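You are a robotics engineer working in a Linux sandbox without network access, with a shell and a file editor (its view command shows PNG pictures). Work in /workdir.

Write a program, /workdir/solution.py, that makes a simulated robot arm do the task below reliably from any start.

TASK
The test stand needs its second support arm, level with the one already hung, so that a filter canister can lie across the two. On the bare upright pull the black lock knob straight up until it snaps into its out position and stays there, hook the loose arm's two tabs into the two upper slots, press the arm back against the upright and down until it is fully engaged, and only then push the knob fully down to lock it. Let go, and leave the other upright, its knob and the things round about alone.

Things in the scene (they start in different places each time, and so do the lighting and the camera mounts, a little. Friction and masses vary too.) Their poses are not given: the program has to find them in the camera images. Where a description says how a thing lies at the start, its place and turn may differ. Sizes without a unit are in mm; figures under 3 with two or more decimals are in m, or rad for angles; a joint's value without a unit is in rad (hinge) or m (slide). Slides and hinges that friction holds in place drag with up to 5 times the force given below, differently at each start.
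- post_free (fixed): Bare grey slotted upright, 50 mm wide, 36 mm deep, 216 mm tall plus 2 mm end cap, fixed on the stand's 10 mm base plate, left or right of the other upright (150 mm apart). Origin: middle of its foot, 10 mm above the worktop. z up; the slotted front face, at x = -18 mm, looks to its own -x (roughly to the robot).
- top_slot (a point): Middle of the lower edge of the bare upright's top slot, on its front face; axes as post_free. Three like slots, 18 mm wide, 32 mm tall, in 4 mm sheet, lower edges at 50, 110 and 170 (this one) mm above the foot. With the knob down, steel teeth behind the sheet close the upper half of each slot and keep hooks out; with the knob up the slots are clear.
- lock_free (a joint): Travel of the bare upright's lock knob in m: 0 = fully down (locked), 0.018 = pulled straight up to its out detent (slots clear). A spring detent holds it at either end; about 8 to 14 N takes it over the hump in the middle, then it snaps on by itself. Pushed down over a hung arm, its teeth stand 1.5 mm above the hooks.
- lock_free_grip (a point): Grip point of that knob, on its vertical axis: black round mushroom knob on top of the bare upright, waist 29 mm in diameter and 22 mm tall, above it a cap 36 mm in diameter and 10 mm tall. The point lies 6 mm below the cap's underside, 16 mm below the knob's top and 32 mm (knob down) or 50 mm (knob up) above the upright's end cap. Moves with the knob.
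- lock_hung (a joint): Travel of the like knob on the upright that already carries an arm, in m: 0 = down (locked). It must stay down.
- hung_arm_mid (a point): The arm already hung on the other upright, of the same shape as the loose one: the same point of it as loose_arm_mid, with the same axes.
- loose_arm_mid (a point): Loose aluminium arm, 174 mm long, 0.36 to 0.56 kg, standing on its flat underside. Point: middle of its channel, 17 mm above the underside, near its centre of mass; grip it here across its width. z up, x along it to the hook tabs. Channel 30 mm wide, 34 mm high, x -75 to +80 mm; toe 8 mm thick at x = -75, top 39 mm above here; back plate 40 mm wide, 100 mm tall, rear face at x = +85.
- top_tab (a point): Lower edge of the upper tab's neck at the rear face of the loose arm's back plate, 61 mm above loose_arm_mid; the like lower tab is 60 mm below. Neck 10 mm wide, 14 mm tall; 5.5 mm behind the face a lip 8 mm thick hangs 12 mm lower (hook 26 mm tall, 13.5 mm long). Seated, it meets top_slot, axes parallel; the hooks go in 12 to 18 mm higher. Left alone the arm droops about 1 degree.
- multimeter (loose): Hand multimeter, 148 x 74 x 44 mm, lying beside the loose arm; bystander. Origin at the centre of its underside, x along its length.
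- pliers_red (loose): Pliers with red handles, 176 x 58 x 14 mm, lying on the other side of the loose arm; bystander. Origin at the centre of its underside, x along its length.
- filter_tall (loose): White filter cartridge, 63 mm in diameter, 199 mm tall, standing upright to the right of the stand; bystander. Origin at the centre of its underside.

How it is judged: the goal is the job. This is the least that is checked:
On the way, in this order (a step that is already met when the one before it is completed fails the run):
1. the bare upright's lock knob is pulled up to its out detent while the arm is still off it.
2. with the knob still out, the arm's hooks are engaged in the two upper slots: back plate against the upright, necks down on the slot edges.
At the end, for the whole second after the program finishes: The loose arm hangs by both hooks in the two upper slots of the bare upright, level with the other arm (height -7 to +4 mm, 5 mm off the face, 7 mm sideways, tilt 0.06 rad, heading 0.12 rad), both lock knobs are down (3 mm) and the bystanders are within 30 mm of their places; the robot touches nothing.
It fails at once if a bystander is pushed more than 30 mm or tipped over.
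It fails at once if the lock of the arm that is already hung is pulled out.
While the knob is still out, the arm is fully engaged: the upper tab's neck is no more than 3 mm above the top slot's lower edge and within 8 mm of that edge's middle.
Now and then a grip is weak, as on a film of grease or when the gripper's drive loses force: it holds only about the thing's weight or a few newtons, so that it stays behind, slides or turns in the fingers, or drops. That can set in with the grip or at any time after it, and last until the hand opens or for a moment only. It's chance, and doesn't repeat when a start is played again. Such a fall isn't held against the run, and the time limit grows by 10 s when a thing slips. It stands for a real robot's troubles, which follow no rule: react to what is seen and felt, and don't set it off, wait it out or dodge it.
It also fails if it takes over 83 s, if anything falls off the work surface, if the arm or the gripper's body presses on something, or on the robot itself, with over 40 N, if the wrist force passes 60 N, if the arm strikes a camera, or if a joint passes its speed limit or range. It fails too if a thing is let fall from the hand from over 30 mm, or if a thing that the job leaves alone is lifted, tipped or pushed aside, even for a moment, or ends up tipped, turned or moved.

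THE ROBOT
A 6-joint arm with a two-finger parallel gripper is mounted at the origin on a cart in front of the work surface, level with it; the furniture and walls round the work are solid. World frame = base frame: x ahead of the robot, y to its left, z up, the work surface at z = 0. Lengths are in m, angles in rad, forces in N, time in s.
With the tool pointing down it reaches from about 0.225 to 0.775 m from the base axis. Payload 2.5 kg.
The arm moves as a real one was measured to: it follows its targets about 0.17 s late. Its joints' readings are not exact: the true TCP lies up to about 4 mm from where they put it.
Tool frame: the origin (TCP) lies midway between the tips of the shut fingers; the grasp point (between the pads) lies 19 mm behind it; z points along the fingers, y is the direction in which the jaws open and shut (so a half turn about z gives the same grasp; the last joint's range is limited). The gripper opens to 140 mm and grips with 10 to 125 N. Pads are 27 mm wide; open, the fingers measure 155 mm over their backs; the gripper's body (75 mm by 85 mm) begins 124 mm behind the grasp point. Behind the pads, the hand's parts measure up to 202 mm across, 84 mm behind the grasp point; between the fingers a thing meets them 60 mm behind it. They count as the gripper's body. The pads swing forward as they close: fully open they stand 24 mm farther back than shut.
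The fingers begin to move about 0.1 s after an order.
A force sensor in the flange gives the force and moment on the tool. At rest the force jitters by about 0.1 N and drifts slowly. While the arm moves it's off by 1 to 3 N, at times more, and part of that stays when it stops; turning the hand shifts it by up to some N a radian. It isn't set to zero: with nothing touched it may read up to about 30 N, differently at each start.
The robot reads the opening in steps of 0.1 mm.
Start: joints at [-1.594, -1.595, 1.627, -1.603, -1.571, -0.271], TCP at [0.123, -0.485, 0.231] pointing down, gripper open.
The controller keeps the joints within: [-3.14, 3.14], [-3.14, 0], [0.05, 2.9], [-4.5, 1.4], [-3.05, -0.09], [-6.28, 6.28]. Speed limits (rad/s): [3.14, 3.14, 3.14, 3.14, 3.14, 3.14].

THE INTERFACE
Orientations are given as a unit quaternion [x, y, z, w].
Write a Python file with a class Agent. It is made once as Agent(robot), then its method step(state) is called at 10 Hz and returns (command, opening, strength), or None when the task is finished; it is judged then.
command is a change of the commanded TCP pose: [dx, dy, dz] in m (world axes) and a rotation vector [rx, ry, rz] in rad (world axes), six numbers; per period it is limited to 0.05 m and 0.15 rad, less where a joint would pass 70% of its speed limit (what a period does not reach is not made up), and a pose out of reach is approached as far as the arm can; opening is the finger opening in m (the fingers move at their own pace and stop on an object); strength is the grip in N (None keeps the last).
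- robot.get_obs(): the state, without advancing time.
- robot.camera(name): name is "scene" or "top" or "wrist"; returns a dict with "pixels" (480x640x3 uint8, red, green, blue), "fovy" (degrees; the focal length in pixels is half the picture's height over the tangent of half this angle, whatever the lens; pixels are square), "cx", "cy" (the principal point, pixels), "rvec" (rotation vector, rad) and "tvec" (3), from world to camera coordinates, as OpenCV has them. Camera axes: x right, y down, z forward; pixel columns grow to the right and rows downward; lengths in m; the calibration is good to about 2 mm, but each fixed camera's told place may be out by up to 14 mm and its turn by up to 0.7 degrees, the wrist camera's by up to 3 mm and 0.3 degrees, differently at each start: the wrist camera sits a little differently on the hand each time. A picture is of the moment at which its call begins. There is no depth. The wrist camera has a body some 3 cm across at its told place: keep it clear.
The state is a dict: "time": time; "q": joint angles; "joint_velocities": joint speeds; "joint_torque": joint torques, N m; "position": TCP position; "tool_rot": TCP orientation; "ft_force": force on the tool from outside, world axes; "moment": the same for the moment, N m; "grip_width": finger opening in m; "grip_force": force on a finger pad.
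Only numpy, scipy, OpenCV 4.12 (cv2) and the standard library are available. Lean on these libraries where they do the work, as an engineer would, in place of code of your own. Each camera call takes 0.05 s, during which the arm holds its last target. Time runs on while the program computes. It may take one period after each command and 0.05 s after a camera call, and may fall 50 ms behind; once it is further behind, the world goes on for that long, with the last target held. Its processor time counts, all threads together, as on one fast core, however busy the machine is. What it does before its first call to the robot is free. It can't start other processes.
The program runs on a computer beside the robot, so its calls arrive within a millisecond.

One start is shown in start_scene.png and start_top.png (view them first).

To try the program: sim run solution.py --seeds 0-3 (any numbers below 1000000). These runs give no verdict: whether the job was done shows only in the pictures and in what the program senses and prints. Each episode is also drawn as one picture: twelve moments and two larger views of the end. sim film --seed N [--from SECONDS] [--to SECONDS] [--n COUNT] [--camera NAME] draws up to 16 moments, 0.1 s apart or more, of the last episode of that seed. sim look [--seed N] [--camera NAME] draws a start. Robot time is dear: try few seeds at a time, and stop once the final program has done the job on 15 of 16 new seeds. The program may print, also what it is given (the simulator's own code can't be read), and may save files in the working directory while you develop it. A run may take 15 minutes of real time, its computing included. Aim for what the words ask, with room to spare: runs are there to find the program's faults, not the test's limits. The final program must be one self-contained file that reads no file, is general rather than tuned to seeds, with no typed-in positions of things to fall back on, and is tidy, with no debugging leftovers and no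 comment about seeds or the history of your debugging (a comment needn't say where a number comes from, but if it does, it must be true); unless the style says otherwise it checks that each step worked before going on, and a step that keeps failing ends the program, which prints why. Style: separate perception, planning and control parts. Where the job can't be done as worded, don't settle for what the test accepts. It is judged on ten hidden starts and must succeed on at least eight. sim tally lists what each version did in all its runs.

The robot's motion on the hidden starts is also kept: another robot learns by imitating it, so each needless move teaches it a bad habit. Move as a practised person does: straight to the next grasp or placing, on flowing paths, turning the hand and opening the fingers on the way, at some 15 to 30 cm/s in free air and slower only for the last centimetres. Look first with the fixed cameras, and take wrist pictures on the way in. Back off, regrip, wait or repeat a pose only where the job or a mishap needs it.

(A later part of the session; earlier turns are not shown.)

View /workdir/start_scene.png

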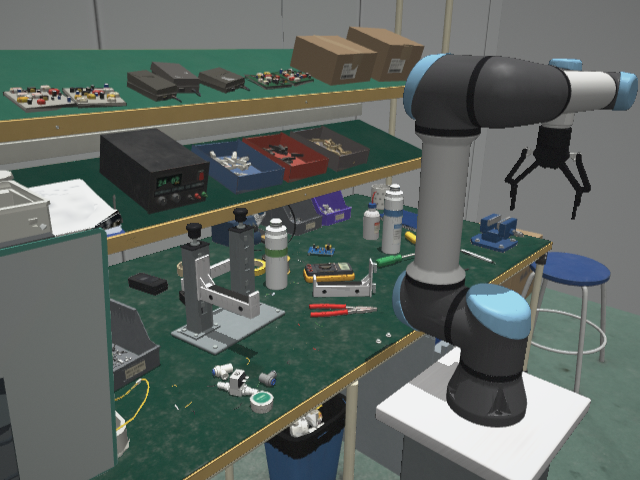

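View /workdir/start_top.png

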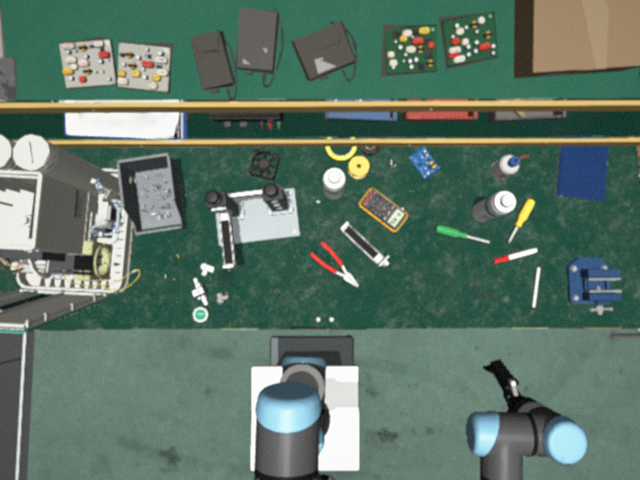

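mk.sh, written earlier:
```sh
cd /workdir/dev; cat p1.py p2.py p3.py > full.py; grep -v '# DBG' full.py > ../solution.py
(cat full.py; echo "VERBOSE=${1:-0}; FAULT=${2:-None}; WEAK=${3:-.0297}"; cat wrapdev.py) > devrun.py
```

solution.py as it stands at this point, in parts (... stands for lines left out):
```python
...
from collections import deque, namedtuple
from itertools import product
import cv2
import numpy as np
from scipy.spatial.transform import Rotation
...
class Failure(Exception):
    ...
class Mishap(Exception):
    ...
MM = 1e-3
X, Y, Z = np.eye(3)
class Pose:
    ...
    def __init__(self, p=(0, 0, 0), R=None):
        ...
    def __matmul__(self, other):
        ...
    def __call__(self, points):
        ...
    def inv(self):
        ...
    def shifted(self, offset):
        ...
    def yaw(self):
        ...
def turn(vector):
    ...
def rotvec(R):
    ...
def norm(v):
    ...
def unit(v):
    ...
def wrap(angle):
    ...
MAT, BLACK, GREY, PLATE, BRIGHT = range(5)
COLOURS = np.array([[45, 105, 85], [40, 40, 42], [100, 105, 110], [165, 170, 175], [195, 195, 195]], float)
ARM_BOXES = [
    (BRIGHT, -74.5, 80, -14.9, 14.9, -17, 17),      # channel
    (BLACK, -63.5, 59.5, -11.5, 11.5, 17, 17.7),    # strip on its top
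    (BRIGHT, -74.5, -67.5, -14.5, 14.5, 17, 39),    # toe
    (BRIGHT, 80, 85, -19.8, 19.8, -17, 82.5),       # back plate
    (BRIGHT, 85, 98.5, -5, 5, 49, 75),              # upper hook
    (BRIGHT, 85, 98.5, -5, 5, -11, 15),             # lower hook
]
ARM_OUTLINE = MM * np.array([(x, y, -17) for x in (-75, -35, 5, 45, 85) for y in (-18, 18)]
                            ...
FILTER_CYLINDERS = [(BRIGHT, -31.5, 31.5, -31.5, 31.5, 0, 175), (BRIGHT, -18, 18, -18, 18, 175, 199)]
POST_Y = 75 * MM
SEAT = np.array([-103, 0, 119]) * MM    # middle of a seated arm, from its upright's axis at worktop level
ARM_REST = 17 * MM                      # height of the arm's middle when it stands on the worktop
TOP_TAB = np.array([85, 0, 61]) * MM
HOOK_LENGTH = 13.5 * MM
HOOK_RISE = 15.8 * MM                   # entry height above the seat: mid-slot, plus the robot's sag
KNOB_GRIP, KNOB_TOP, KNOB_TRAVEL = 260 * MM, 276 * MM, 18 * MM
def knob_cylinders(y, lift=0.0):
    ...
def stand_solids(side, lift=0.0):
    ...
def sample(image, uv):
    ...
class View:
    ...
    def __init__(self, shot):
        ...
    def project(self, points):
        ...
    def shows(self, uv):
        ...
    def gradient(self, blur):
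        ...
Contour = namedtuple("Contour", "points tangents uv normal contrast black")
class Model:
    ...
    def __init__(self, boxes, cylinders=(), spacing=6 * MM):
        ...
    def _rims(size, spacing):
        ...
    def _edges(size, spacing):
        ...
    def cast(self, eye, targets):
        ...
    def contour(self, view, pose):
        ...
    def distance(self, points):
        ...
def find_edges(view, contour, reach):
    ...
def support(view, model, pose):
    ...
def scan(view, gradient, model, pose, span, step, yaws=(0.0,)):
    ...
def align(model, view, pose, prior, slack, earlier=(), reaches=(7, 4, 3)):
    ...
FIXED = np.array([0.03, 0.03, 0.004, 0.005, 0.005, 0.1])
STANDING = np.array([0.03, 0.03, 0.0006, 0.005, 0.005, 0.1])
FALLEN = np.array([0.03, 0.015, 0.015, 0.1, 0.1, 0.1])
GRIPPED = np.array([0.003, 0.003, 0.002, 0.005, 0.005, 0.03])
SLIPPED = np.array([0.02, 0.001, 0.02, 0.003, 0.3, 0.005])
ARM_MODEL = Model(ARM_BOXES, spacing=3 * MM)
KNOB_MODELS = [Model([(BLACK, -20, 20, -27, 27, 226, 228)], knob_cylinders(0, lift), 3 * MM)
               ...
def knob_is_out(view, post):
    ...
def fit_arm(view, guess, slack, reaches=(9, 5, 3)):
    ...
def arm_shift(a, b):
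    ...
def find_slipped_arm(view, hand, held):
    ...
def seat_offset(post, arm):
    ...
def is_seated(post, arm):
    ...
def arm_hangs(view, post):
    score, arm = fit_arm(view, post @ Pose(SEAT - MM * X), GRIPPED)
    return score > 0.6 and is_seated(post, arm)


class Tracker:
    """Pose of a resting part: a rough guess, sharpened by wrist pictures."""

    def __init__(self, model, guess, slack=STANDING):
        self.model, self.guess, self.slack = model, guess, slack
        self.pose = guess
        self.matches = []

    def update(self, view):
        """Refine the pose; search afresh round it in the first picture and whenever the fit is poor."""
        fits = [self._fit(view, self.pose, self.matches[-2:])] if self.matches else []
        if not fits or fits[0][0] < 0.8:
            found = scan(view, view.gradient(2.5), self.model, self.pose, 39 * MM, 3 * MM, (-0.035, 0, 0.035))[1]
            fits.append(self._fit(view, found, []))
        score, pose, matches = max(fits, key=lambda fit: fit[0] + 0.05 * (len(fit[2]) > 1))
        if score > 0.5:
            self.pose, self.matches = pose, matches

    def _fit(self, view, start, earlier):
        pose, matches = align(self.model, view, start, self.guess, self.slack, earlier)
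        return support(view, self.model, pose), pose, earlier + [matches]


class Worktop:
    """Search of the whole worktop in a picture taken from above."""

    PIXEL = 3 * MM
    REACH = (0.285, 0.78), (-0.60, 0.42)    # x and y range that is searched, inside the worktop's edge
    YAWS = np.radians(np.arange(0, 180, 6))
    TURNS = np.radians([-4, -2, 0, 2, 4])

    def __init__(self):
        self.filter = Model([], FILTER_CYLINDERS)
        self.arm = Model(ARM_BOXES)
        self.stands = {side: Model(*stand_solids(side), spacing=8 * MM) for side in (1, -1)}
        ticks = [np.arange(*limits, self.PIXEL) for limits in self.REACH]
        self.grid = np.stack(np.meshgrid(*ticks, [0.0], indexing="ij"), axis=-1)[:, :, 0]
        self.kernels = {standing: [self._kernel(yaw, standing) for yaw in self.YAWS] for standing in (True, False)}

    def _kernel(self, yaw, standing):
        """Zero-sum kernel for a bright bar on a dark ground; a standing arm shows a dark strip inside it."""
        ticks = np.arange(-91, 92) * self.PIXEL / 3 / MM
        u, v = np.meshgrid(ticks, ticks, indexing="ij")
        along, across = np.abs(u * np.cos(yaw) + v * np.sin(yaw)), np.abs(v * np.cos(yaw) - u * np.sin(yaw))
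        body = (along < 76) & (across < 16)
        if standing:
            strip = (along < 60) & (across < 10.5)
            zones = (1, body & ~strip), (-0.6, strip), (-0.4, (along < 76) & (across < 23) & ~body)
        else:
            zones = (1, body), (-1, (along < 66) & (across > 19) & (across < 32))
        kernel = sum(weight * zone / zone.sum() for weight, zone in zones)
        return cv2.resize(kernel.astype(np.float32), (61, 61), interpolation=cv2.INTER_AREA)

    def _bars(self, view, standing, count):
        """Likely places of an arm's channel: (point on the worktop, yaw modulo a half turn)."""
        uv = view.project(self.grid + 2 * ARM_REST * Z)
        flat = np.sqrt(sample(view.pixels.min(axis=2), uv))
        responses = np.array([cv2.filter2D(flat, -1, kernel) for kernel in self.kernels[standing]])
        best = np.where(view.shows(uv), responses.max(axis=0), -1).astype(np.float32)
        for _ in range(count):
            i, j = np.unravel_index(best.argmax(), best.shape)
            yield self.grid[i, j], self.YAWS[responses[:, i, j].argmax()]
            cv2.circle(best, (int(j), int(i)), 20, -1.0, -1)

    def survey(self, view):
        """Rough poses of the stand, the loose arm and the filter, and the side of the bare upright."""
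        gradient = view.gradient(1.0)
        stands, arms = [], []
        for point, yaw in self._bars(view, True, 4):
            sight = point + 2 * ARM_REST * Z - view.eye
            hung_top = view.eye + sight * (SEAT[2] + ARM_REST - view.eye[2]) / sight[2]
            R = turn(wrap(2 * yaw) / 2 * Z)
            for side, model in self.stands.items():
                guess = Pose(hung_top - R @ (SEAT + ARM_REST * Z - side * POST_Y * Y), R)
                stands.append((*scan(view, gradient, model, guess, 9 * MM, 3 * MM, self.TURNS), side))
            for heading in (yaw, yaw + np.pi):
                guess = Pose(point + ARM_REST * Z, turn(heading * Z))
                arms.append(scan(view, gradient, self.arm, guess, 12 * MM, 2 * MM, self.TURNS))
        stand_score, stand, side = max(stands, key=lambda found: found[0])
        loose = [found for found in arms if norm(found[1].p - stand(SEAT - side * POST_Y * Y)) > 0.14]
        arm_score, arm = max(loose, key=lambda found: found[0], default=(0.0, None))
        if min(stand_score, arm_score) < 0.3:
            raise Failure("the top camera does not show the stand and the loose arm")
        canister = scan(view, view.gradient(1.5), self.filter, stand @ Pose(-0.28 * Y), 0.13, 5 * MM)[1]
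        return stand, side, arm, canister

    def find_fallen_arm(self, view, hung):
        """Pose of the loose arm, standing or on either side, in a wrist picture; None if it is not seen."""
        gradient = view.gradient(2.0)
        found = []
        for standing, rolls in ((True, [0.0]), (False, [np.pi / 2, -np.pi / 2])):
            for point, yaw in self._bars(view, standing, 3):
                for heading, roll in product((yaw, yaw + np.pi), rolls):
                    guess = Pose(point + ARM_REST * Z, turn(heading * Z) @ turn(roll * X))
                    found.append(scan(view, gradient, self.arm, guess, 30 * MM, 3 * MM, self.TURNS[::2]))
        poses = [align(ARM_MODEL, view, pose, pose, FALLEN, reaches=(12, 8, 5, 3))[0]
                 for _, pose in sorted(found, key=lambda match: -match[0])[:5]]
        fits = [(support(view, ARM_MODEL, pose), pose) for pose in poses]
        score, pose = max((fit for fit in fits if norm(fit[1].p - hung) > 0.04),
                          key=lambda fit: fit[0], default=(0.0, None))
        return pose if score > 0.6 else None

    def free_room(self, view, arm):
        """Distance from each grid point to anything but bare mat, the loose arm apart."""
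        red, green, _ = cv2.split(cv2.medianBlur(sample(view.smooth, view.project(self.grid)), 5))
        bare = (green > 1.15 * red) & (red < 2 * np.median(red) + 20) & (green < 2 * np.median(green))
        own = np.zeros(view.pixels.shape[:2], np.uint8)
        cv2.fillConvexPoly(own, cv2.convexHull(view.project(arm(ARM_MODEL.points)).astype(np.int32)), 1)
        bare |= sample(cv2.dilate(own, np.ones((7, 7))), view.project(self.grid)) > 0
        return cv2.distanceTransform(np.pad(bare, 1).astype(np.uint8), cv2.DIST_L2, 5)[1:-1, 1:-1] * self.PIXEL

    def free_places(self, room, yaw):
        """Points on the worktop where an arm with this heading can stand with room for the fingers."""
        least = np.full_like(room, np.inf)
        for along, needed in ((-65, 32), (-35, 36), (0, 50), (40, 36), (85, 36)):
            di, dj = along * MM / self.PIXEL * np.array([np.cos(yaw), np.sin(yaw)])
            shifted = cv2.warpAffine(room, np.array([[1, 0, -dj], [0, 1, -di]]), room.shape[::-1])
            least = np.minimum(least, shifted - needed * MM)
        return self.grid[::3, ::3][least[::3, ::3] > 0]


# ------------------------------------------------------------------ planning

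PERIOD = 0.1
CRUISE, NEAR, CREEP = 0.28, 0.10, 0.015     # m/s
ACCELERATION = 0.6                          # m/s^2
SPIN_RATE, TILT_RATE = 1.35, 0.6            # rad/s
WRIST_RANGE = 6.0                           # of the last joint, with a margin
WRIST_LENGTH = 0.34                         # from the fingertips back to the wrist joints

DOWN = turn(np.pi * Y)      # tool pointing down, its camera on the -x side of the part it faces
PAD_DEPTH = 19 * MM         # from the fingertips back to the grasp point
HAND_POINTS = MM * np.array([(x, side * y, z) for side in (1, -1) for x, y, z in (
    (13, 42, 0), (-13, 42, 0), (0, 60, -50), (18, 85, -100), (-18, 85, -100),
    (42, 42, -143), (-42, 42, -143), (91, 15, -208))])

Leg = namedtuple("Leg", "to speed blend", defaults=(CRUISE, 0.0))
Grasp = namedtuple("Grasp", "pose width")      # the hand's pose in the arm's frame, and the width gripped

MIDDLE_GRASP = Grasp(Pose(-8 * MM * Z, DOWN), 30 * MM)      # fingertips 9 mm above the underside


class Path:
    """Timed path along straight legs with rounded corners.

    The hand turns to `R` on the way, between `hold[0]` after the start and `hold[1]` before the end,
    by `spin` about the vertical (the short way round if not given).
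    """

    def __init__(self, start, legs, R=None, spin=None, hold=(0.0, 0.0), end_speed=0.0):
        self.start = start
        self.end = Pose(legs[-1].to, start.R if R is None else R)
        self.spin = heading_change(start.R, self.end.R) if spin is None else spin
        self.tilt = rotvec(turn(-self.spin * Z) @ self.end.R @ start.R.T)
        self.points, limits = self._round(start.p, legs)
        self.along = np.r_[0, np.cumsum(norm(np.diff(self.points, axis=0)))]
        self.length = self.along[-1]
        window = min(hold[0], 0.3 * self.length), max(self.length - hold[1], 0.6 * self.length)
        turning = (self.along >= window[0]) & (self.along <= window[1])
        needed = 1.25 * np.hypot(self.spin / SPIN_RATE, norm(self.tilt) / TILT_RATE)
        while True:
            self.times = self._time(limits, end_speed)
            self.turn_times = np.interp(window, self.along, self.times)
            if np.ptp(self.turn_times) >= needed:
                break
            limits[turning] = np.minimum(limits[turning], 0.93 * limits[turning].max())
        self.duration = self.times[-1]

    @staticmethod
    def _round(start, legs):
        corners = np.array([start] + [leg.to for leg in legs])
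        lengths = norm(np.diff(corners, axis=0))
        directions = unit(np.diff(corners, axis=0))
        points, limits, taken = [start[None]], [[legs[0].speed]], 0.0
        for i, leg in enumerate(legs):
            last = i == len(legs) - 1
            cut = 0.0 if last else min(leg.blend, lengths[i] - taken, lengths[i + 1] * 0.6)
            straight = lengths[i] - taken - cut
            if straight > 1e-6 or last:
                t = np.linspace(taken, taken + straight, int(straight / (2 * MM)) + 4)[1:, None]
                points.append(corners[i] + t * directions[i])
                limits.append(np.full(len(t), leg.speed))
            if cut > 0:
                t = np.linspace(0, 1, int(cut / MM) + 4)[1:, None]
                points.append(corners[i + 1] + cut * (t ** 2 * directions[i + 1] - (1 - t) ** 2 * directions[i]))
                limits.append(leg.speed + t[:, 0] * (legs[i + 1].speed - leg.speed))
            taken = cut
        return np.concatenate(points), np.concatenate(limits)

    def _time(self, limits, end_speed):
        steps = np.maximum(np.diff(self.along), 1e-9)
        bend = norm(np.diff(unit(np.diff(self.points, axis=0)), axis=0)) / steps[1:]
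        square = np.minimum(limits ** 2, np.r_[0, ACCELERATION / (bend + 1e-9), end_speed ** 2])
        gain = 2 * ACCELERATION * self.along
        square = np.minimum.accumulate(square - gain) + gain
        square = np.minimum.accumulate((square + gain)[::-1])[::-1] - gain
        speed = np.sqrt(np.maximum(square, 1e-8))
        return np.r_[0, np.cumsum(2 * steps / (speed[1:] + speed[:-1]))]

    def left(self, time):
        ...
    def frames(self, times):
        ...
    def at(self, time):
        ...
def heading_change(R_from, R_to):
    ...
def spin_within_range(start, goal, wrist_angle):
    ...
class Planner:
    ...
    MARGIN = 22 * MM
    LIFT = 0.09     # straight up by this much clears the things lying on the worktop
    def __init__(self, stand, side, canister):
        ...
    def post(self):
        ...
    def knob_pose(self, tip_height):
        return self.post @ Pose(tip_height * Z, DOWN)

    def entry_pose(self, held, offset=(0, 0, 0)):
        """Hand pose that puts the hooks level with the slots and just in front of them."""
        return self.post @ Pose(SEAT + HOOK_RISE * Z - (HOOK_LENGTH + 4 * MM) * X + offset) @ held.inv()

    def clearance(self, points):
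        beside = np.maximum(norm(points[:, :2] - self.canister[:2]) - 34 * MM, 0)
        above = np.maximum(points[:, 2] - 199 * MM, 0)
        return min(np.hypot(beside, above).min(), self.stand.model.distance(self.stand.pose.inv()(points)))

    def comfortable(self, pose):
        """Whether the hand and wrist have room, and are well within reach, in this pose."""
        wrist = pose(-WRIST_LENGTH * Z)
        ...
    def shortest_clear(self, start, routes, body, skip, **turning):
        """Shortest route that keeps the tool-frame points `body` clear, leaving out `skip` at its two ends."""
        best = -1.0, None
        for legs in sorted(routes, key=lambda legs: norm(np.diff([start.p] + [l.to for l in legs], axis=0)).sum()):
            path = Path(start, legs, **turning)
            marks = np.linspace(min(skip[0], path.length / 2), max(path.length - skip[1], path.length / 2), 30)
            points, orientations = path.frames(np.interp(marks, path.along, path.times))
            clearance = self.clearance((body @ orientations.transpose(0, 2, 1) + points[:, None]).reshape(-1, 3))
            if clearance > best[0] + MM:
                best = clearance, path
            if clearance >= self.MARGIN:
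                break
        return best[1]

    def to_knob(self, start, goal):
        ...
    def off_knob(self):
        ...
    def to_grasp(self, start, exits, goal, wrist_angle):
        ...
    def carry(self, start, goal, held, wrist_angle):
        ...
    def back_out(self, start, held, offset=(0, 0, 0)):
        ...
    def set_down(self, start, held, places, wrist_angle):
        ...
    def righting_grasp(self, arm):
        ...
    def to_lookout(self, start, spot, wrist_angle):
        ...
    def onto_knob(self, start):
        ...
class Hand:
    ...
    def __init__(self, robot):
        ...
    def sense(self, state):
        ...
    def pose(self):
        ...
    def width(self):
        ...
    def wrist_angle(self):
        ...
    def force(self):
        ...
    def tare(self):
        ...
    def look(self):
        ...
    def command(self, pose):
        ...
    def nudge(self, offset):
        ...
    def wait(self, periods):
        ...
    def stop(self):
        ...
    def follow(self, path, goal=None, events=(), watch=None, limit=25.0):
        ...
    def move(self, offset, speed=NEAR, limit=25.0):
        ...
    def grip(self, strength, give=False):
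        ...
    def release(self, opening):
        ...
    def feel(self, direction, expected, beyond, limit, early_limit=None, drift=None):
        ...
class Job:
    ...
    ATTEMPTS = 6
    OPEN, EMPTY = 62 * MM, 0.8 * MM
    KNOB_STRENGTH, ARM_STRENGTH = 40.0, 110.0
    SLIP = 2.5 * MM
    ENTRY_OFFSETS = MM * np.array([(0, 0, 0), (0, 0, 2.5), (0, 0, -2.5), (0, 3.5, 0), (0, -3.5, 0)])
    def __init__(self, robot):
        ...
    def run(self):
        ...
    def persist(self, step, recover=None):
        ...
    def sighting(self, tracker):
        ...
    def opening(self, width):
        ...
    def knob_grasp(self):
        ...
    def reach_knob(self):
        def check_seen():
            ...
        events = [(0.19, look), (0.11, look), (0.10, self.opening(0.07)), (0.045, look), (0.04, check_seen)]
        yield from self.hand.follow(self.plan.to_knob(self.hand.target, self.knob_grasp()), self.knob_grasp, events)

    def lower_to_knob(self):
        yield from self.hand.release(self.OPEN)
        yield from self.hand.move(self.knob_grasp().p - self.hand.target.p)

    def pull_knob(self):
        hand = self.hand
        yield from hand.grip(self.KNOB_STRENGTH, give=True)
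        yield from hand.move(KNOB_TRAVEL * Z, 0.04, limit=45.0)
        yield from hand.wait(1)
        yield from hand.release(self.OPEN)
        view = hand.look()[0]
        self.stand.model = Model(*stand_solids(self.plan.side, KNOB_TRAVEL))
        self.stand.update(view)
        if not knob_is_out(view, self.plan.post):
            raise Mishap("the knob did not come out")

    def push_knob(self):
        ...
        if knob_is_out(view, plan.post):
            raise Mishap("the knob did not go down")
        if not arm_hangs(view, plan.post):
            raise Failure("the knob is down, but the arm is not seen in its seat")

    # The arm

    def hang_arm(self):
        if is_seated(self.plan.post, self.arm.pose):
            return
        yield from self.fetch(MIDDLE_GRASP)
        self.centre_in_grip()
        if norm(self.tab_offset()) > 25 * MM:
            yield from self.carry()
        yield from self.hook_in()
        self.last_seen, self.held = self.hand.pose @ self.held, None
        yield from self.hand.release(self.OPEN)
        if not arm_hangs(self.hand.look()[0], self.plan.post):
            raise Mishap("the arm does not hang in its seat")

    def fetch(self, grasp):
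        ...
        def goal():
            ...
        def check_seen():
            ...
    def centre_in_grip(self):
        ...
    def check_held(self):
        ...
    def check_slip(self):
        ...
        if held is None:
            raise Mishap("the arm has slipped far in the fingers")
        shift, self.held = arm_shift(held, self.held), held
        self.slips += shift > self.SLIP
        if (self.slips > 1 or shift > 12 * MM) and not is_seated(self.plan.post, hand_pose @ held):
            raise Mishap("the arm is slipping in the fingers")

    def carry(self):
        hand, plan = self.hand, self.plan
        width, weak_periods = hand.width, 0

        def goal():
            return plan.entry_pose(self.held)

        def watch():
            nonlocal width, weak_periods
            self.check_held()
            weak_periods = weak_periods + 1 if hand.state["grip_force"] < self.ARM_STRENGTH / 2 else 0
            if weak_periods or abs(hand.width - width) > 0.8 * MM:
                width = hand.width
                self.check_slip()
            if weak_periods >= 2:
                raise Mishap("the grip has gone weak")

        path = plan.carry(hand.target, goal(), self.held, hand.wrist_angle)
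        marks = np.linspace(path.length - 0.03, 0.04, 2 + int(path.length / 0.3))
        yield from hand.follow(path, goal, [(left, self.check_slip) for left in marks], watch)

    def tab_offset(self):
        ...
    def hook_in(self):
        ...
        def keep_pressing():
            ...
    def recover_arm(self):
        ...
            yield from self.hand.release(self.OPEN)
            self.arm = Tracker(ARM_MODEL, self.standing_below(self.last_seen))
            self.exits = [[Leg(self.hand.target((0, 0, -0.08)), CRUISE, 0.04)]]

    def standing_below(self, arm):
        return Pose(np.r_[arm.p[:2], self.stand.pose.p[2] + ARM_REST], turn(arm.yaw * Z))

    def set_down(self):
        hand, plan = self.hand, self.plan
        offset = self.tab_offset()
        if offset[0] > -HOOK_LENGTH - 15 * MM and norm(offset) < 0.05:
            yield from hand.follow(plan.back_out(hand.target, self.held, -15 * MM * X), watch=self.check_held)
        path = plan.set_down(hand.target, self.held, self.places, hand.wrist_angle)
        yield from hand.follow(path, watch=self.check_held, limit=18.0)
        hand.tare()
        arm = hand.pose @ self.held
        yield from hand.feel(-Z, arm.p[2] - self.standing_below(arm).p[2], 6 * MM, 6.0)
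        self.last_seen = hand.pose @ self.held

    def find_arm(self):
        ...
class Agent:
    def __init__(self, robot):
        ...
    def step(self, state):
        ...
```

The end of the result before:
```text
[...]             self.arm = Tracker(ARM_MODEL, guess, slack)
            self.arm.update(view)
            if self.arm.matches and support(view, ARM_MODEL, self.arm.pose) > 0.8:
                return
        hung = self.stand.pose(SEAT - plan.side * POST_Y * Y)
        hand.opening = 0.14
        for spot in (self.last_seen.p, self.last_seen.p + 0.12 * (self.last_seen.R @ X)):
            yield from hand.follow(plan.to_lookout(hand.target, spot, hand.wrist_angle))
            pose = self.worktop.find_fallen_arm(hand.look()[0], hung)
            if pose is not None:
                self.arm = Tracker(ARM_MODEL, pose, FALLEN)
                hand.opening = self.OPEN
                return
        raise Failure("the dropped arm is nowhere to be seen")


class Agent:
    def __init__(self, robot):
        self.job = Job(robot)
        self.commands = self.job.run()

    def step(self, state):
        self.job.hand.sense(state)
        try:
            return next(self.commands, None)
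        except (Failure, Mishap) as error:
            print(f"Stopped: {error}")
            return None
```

```bash
cd /workdir/dev; python - <<'E'
s=open('p2.py').read()
s=s.replace('''        while True:
            self.times''','''        for _ in range(60):
            self.times''').replace('''        self.duration = self.times[-1]
''','''        self.turn_times[1] = max(self.turn_times[1], self.turn_times[0] + needed)
        self.duration = max(self.times[-1], self.turn_times[1])
''')
s=s.replace('''        best = -1.0, None
        for legs in sorted(routes, key=lambda legs: norm(np.diff([start.p] + [l.to for l in legs], axis=0)).sum()):
''','''        def length(legs):
            return norm(np.diff([start.p] + [leg.to for leg in legs], axis=0)).sum()

        best = -1.0, None
        for legs in sorted(routes, key=length):
''')
s=s.replace('''"""Shortest route that keeps the tool-frame points `body` clear, leaving out `skip` at its two ends."""''','''"""Shortest route that keeps the tool-frame points `body` clear, or else the one with most room.

        The stretches `skip` at its two ends, where contact is meant, are not checked.
        """''')
s=s.replace('''    def _round(start, legs):
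''','''    def _round(start, legs):
        """Closely spaced points along the legs, and the speed limit at each."""
''').replace('''    def _time(self, limits, end_speed):
''','''    def _time(self, limits, end_speed):
        """Time of each point under the speed limits, with bounded acceleration along and across the path."""
''').replace('''    def clearance(self, points):
''','''    def clearance(self, points):
        """Least distance of the points from the filter and the stand."""
''')
open('p2.py','w').write(s)
s=open('p3.py').read()
s=s.replace("limit=45.0","limit=32.0")
s=s.replace('''    def carry(self):
''','''    def carry(self):
        """Take the arm to the slots, watching the grip all the way."""
''').replace('''    def hang_arm(self):
''','''    def hang_arm(self):
        """Fetch the arm, hook it in, let go and see that it hangs."""
''').replace('''    def pull_knob(self):
''','''    def pull_knob(self):
        """Pull the knob to its out detent; the still picture afterwards also sharpens the stand's pose."""
''').replace('''    def set_down(self):
''','''    def set_down(self):
        """Stand the held arm on a free part of the worktop."""
''')
open('p3.py','w').write(s)
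E
sh mk.sh; cd ..; python - <<'E'
import re,ast
s=open('solution.py').read();t=ast.parse(s)
names={n.name for n in ast.walk(t) if isinstance(n,(ast.FunctionDef,ast.ClassDef))}|{n.id for n in ast.walk(t) if isinstance(n,ast.Name)}
print([n for n in names if len(re.findall(r'\b'+n+r'\b',s))<2]); print(re.findall(r'.*(?:DBG|tag|seed|open\().*',s))
E
sed -n 1,125p solution.py; sim run solution.py --seeds 100-107
```

```text
['map', 'Agent', 'setattr', '__call__', 'zip', '__matmul__', 'str']
[]
"""Hang the loose support arm on the test stand's bare upright and lock it.

Perception fits solid models of the parts to image edges, planning turns the
fitted poses into timed, rounded paths, control follows them under force
guards, and the job strings the checked steps together.
"""
from collections import deque, namedtuple
from itertools import product

import cv2
import numpy as np
from scipy.spatial.transform import Rotation

cv2.setNumThreads(1)


class Failure(Exception):
    """The job cannot be finished."""


class Mishap(Exception):
    """A step went wrong and may be tried again."""


# ------------------------------------------------------------------ geometry

MM = 1e-3
X, Y, Z = np.eye(3)


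class Pose:
    """Rigid transform: `a @ b` composes, `a(points)` maps points."""

    def __init__(self, p=(0, 0, 0), R=None):
        self.p = np.array(p, float)
        self.R = np.eye(3) if R is None else R

    def __matmul__(self, other):
        return Pose(self(other.p), self.R @ other.R)

    def __call__(self, points):
        return np.asarray(points) @ self.R.T + self.p

    def inv(self):
        return Pose(-self.p @ self.R, self.R.T)

    def shifted(self, offset):
        return Pose(self.p + offset, self.R)

    @property
    def yaw(self):
        return np.arctan2(self.R[1, 0], self.R[0, 0])


def turn(vector):
    return Rotation.from_rotvec(vector).as_matrix()


def rotvec(R):
    return Rotation.from_matrix(R).as_rotvec()


def norm(v):
    return np.linalg.norm(v, axis=-1)


def unit(v):
    return v / np.maximum(norm(v), 1e-12)[..., None]


def wrap(angle):
    return (angle + np.pi) % (2 * np.pi) - np.pi


# --------------------------------------------------------------------- parts
# Solids are (material, x0, x1, y0, y1, z0, z1) in mm. The stand's frame lies on
# the worktop midway between the uprights; the arm's frame is loose_arm_mid.

MAT, BLACK, GREY, PLATE, BRIGHT = range(5)
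COLOURS = np.array([[45, 105, 85], [40, 40, 42], [100, 105, 110], [165, 170, 175], [195, 195, 195]], float)

ARM_BOXES = [
    (BRIGHT, -74.5, 80, -14.9, 14.9, -17, 17),      # channel
    (BLACK, -63.5, 59.5, -11.5, 11.5, 17, 17.7),    # strip on its top
    (BRIGHT, -74.5, -67.5, -14.5, 14.5, 17, 39),    # toe
    (BRIGHT, 80, 85, -19.8, 19.8, -17, 82.5),       # back plate
    (BRIGHT, 85, 98.5, -5, 5, 49, 75),              # upper hook
    (BRIGHT, 85, 98.5, -5, 5, -11, 15),             # lower hook
]
ARM_OUTLINE = MM * np.array([(x, y, -17) for x in (-75, -35, 5, 45, 85) for y in (-18, 18)]
                            + [(-75, 0, 39), (85, 20, 83), (85, -20, 83), (98, 0, 62), (98, 0, -11)])
FILTER_CYLINDERS = [(BRIGHT, -31.5, 31.5, -31.5, 31.5, 0, 175), (BRIGHT, -18, 18, -18, 18, 175, 199)]

POST_Y = 75 * MM
SEAT = np.array([-103, 0, 119]) * MM    # middle of a seated arm, from its upright's axis at worktop level
ARM_REST = 17 * MM                      # height of the arm's middle when it stands on the worktop
TOP_TAB = np.array([85, 0, 61]) * MM
HOOK_LENGTH = 13.5 * MM
HOOK_RISE = 15.8 * MM                   # entry height above the seat: mid-slot, plus the robot's sag
KNOB_GRIP, KNOB_TOP, KNOB_TRAVEL = 260 * MM, 276 * MM, 18 * MM


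def knob_cylinders(y, lift=0.0):
    return [(BLACK, -17.5, 17.5, y - 17.5, y + 17.5, 266 + lift, 272.5 + lift),
            (BLACK, -14.5, 14.5, y - 14.5, y + 14.5, 244 + lift, 266 + lift),
            (GREY, -6, 6, y - 6, y + 6, 233, 244 + lift),
            (GREY, -10, 10, y - 10, y + 10, 228, 233)]


def stand_solids(side, lift=0.0):
    """Boxes and cylinders of the stand, its bare upright on the left (+1) or right (-1)."""
    bare = side * POST_Y / MM
    boxes = [(PLATE, -100, 48, -124.5, 124.5, 0, 10), (BRIGHT, 18, 28, -100, 100, 116, 144)]
    for y in (bare, -bare):
        boxes += [(GREY, -18, 18, y - 25, y + 25, 10, 226), (BLACK, -20, 20, y - 27, y + 27, 226, 228)]
    hung = np.repeat(SEAT / MM - bare * Y, 2)
    boxes += [(box[0], *(box[1:] + hung)) for box in ARM_BOXES[:4]]
    return boxes, knob_cylinders(bare, lift / MM) + knob_cylinders(-bare)


# ---------------------------------------------------------------- perception

def sample(image, uv):
    return cv2.remap(image, uv.astype(np.float32), None, cv2.INTER_LINEAR, borderMode=cv2.BORDER_REPLICATE)

seed 100: ran (24.44 s, 0.24 s of it while the program computed)
  peaks (forces smoothed over 0.04 s; joint_speed as a share of its limit): {'wrist_N': 23.96, 'joint_speed': 0.53}
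  printed:
    11.1 s: the arm has slipped far in the fingers
    11.3 s: the arm has left the fingers
    Done: the arm hangs in its seat and the knob is down.
seed 101: ran (19.91 s, 0.16 s of it while the program computed)
  peaks (forces smoothed over 0.04 s; joint_speed as a share of its limit): {'wrist_N': 21.87, 'joint_speed': 0.51}
  printed:
    Done: the arm hangs in its seat and the knob is down.
seed 102: ran (21.4 s, 0.15 s of it while the program computed)
  peaks (forces smoothed over 0.04 s; joint_speed as a share of its limit): {'wrist_N': 24.87, 'joint_speed': 0.53}
  printed:
    Done: the arm hangs in its seat and the knob is down.
seed 103: ran (20.34 s, 0.14 s of it while the program computed)
  peaks (forces smoothed over 0.04 s; joint_speed as a share of its limit): {'wrist_N': 24.34, 'joint_speed': 0.55}
  printed:
    9.1 s: the grip has gone weak
    Done: the arm hangs in its seat and the knob is down.
seed 104: ran (20.33 s, 0.18 s of it while the program computed)
  peaks (forces smoothed over 0.04 s; joint_speed as a share of its limit): {'wrist_N': 21.7, 'joint_speed': 0.53}
  printed:
    Done: the arm hangs in its seat and the knob is down.
seed 105: ran (20.03 s, 0.18 s of it while the program computed)
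  peaks (forces smoothed over 0.04 s; joint_speed as a share of its limit): {'wrist_N': 33.13, 'joint_speed': 0.52}
  printed:
    Done: the arm hangs in its seat and the knob is down.
seed 106: ran (20.68 s, 0.18 s of it while the program computed)
  peaks (forces smoothed over 0.04 s; joint_speed as a share of its limit): {'wrist_N': 20.74, 'joint_speed': 0.52}
  printed:
    Done: the arm hangs in its seat and the knob is down.
seed 107: ran (20.54 s, 0.19 s of it while the program computed)
  peaks (forces smoothed over 0.04 s; joint_speed as a share of its limit): {'wrist_N': 24.96, 'joint_speed': 0.52}
  printed:
    Done: the arm hangs in its seat and the knob is down.
seed 100 drawn, picture: /workdir/pics/film_66_100.png
seed 101 drawn, picture: /workdir/pics/film_66_101.png
seed 102 drawn, picture: /workdir/pics/film_66_102.png
seed 103 drawn, picture: /workdir/pics/film_66_103.png
seed 104 drawn, picture: /workdir/pics/film_66_104.png
seed 105 drawn, picture: /workdir/pics/film_66_105.png
seed 106 drawn, picture: /workdir/pics/film_66_106.png
seed 107 drawn, picture: /workdir/pics/film_66_107.png
8 run
```

```bash
cd /workdir; sim run solution.py --seeds 108-115 | tee last.txt; python - <<'E'
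import cv2,glob,numpy as np
T=[]
for s in range(100,116):
    f=sorted(glob.glob(f'pics/film_*_{s}.png'))[-1];im=cv2.imread(f);a=im[675:,:600];b=im[675+130:675+330,600+150:600+450]
    a=np.clip(a*1.6,0,255).astype('uint8');t=np.hstack([cv2.resize(a[40:400,130:560],(250,210)),cv2.resize(b,(230,210))]);cv2.putText(t,str(s),(5,20),0,.7,(0,255,255),2)
    c=cv2.resize(np.clip(im[450+70:450+190,900+50:900+200]*1.5,0,255).astype('uint8'),(330,264),interpolation=cv2.INTER_CUBIC)
    T.append(np.vstack([t,np.pad(c,((0,0),(0,150),(0,0)))]))
cv2.imwrite('a.png',np.vstack([np.hstack(T[k:k+4]) for k in range(0,16,4)]))
E
```

View /workdir/a.png

```text
seed 108: ran (21.22 s, 0.17 s of it while the program computed)
  peaks (forces smoothed over 0.04 s; joint_speed as a share of its limit): {'wrist_N': 27.25, 'joint_speed': 0.57}
  printed:
    Done: the arm hangs in its seat and the knob is down.
seed 109: ran (21.29 s, 0.19 s of it while the program computed)
  peaks (forces smoothed over 0.04 s; joint_speed as a share of its limit): {'wrist_N': 23.42, 'joint_speed': 0.54}
  printed:
    Done: the arm hangs in its seat and the knob is down.
seed 110: ran (19.23 s, 0.18 s of it while the program computed)
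  peaks (forces smoothed over 0.04 s; joint_speed as a share of its limit): {'wrist_N': 22.82, 'joint_speed': 0.54}
  printed:
    Done: the arm hangs in its seat and the knob is down.
seed 111: ran (21.03 s, 0.18 s of it while the program computed)
  peaks (forces smoothed over 0.04 s; joint_speed as a share of its limit): {'wrist_N': 24.46, 'joint_speed': 0.55}
  printed:
    Done: the arm hangs in its seat and the knob is down.
seed 112: ran (22.27 s, 0.17 s of it while the program computed)
  peaks (forces smoothed over 0.04 s; joint_speed as a share of its limit): {'wrist_N': 26.31, 'joint_speed': 0.51}
  printed:
    10.4 s: the grip has gone weak
    Done: the arm hangs in its seat and the knob is down.
seed 113: ran (21.83 s, 0.18 s of it while the program computed)
  peaks (forces smoothed over 0.04 s; joint_speed as a share of its limit): {'wrist_N': 35.12, 'joint_speed': 0.59}
  printed:
    8.9 s: the grip has gone weak
    10.3 s: the grip has gone weak
    Done: the arm hangs in its seat and the knob is down.
seed 114: ran (21.72 s, 0.17 s of it while the program computed)
  peaks (forces smoothed over 0.04 s; joint_speed as a share of its limit): {'wrist_N': 19.62, 'joint_speed': 0.52}
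  printed:
    9.9 s: the grip has gone weak
    Done: the arm hangs in its seat and the knob is down.
seed 115: ran (18.32 s, 0.17 s of it while the program computed)
  peaks (forces smoothed over 0.04 s; joint_speed as a share of its limit): {'wrist_N': 27.67, 'joint_speed': 0.53}
  printed:
    Done: the arm hangs in its seat and the knob is down.
seed 108 drawn, picture: /workdir/pics/film_74_108.png
seed 109 drawn, picture: /workdir/pics/film_74_109.png
seed 110 drawn, picture: /workdir/pics/film_74_110.png
seed 111 drawn, picture: /workdir/pics/film_74_111.png
seed 112 drawn, picture: /workdir/pics/film_74_112.png
seed 113 drawn, picture: /workdir/pics/film_74_113.png
seed 114 drawn, picture: /workdir/pics/film_74_114.png
seed 115 drawn, picture: /workdir/pics/film_74_115.png
8 run
```

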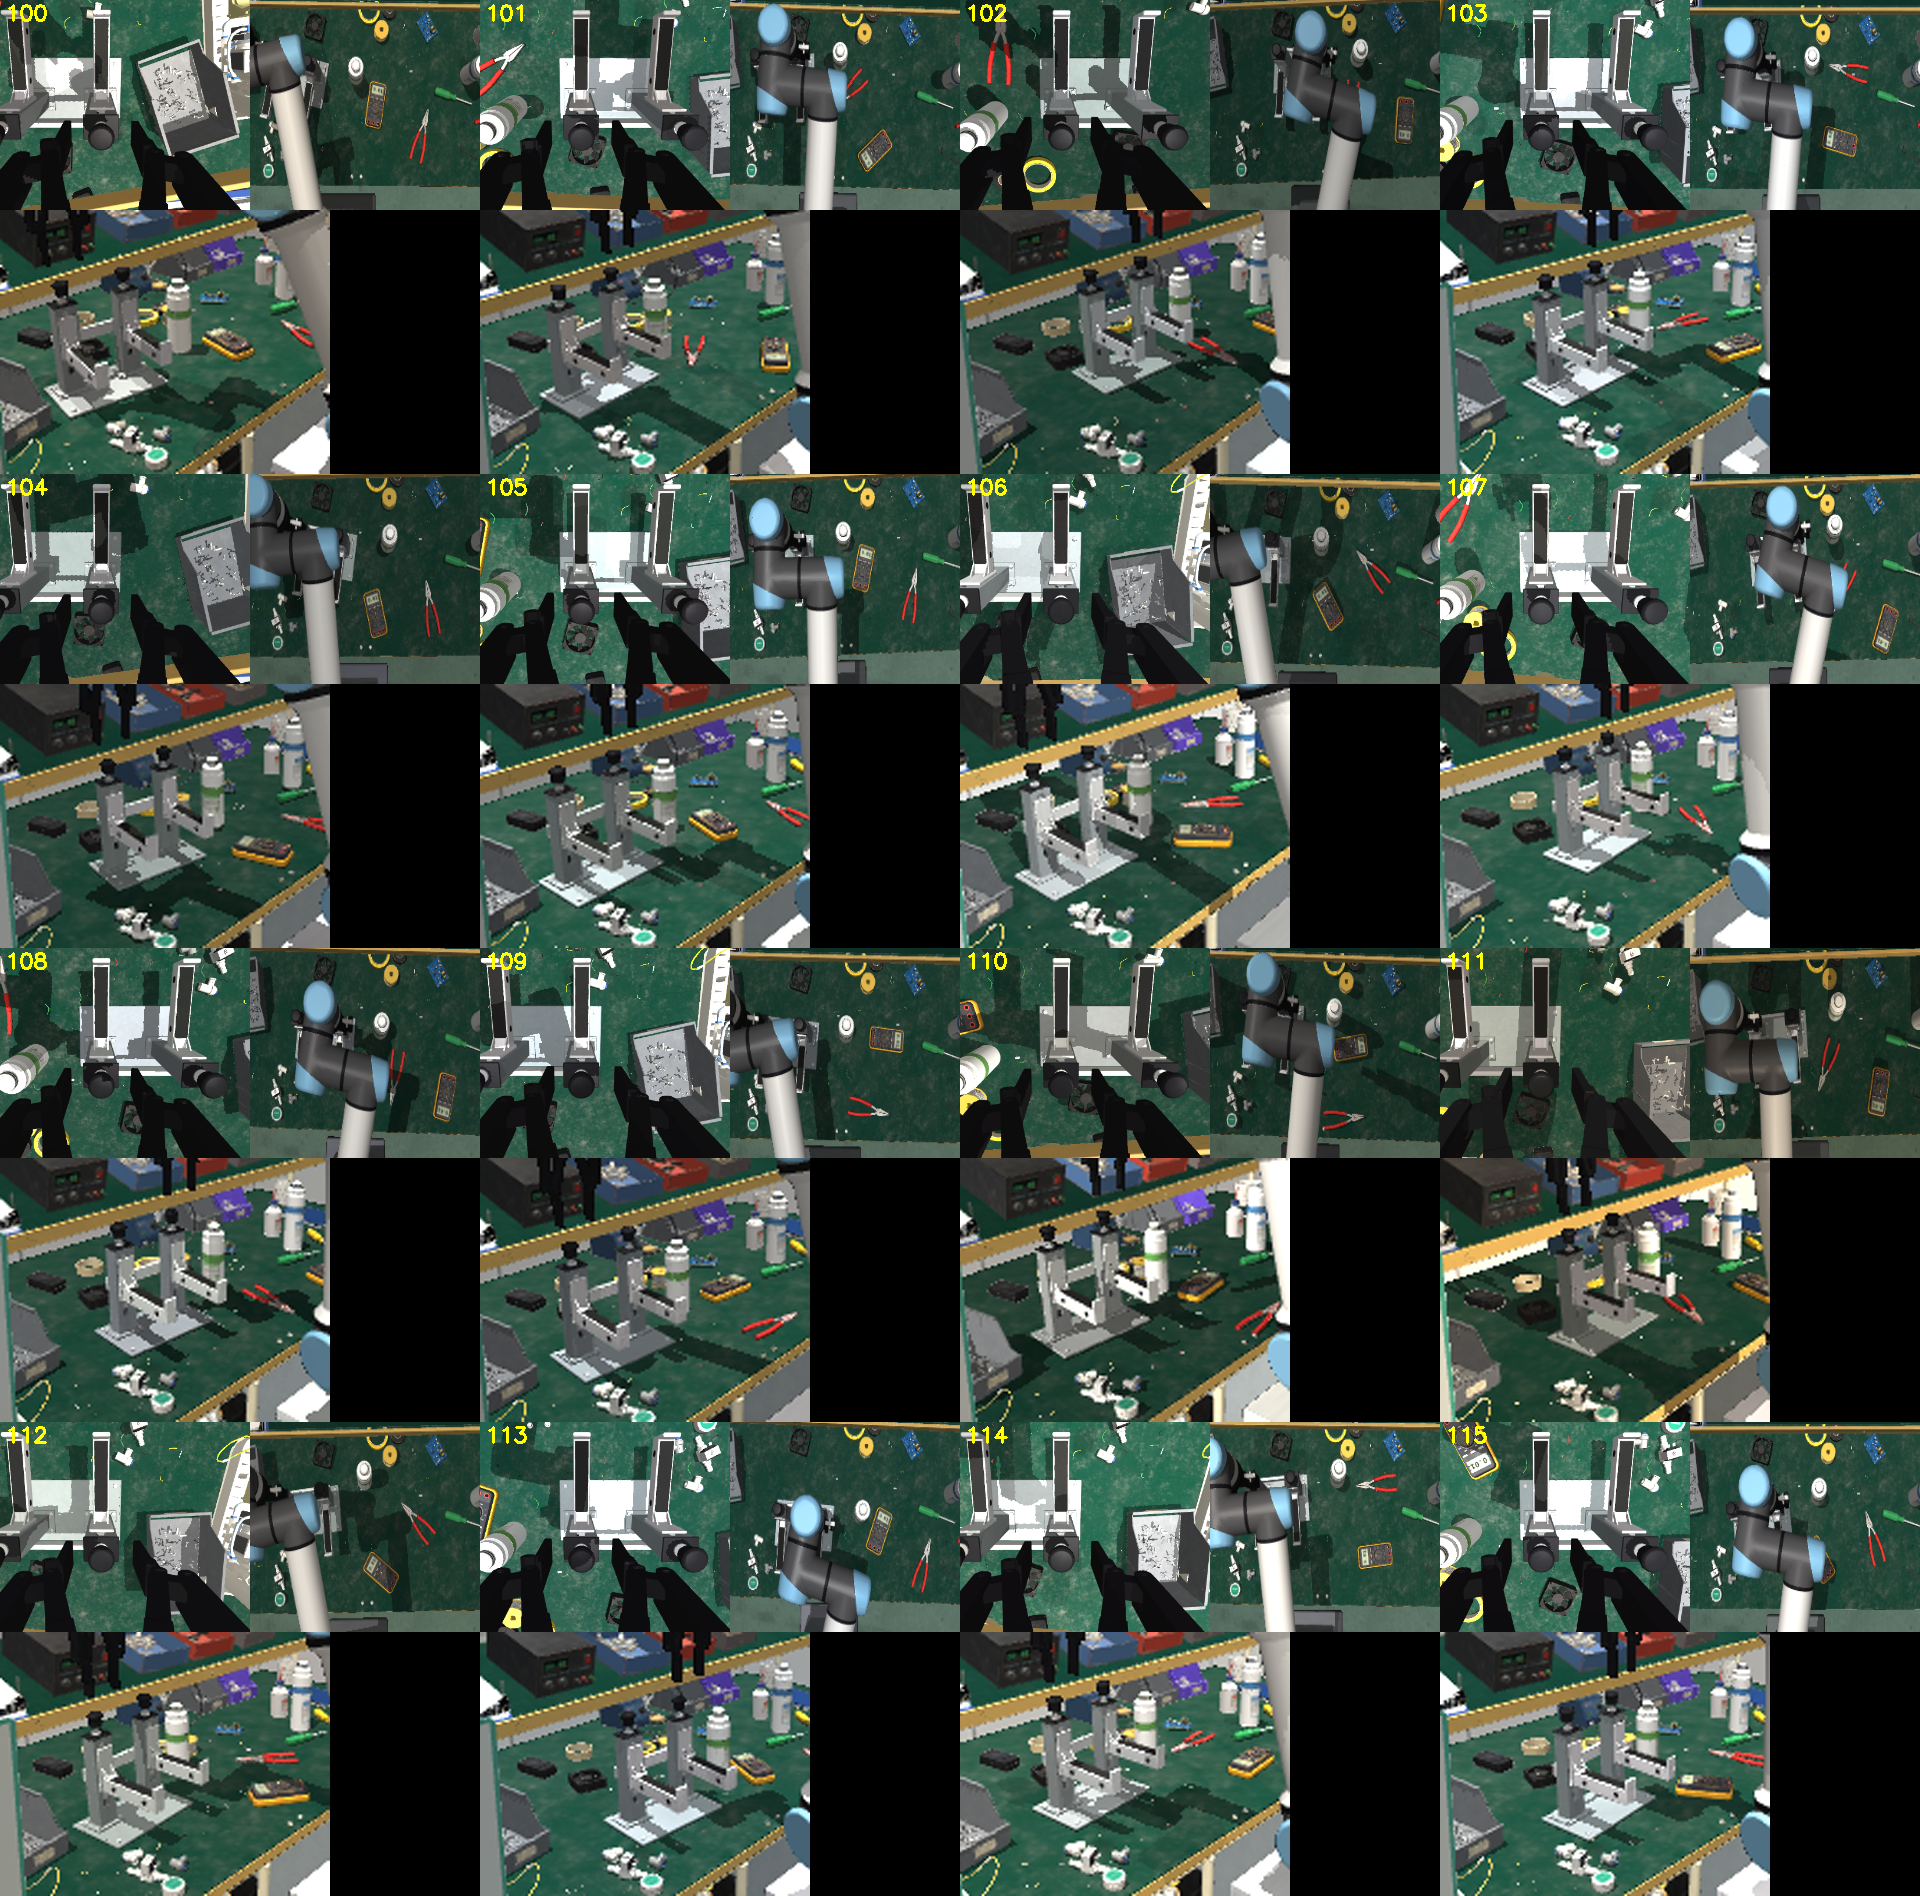

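```bash
cd /workdir; sim tally | tail -30; rm -f a.png b.png last.txt; ls
```

```text
versions 1-2: 27 runs
version 3, dev/devrun.py: 1 runs, on seeds 0; peak wrist force 36 N, highest fall 0 mm, largest shift of a thing to be left alone 0 mm
version 4, dev/devrun.py: 6 runs, on seeds 1-6; peak wrist force 25 N, highest fall 0 mm, largest shift of a thing to be left alone 0 mm
version 5, dev/devrun.py: 6 runs, on seeds 7-12; peak wrist force 25 N, highest fall 0 mm, largest shift of a thing to be left alone 0 mm
version 6, dev/devrun.py: 4 runs, on seeds 0-3; peak wrist force 36 N, highest fall 0 mm, largest shift of a thing to be left alone 0 mm
version 7, dev/devrun.py: 4 runs, on seeds 0-3; peak wrist force 28 N, highest fall 154 mm, largest shift of a thing to be left alone 3 mm
version 8, dev/devrun.py: 4 runs, on seeds 12-15; peak wrist force 28 N, highest fall 370 mm, largest shift of a thing to be left alone 0 mm
version 9, dev/devrun.py: 1 runs, on seeds 16; peak wrist force 29 N, highest fall 0 mm, largest shift of a thing to be left alone 0 mm
version 10, dev/devrun.py: 2 runs, on seeds 16-17; peak wrist force 25 N, highest fall 0 mm, largest shift of a thing to be left alone 0 mm
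version 11, dev/devrun.py: 1 runs, on seeds 18; peak wrist force 30 N, highest fall 5 mm, largest shift of a thing to be left alone 0 mm
version 12, dev/devrun.py: 1 runs, on seeds 20; peak wrist force 25 N, highest fall 0 mm, largest shift of a thing to be left alone 0 mm
version 13, dev/devrun.py: 1 runs, on seeds 23; peak wrist force 30 N, highest fall 0 mm, largest shift of a thing to be left alone 0 mm
version 14, solution.py as it stands: 16 runs, on seeds 100-115; peak wrist force 35 N, highest fall 28 mm, largest shift of a thing to be left alone 0 mm
data
dev
pics
solution.py
start_scene.png
start_top.png
```

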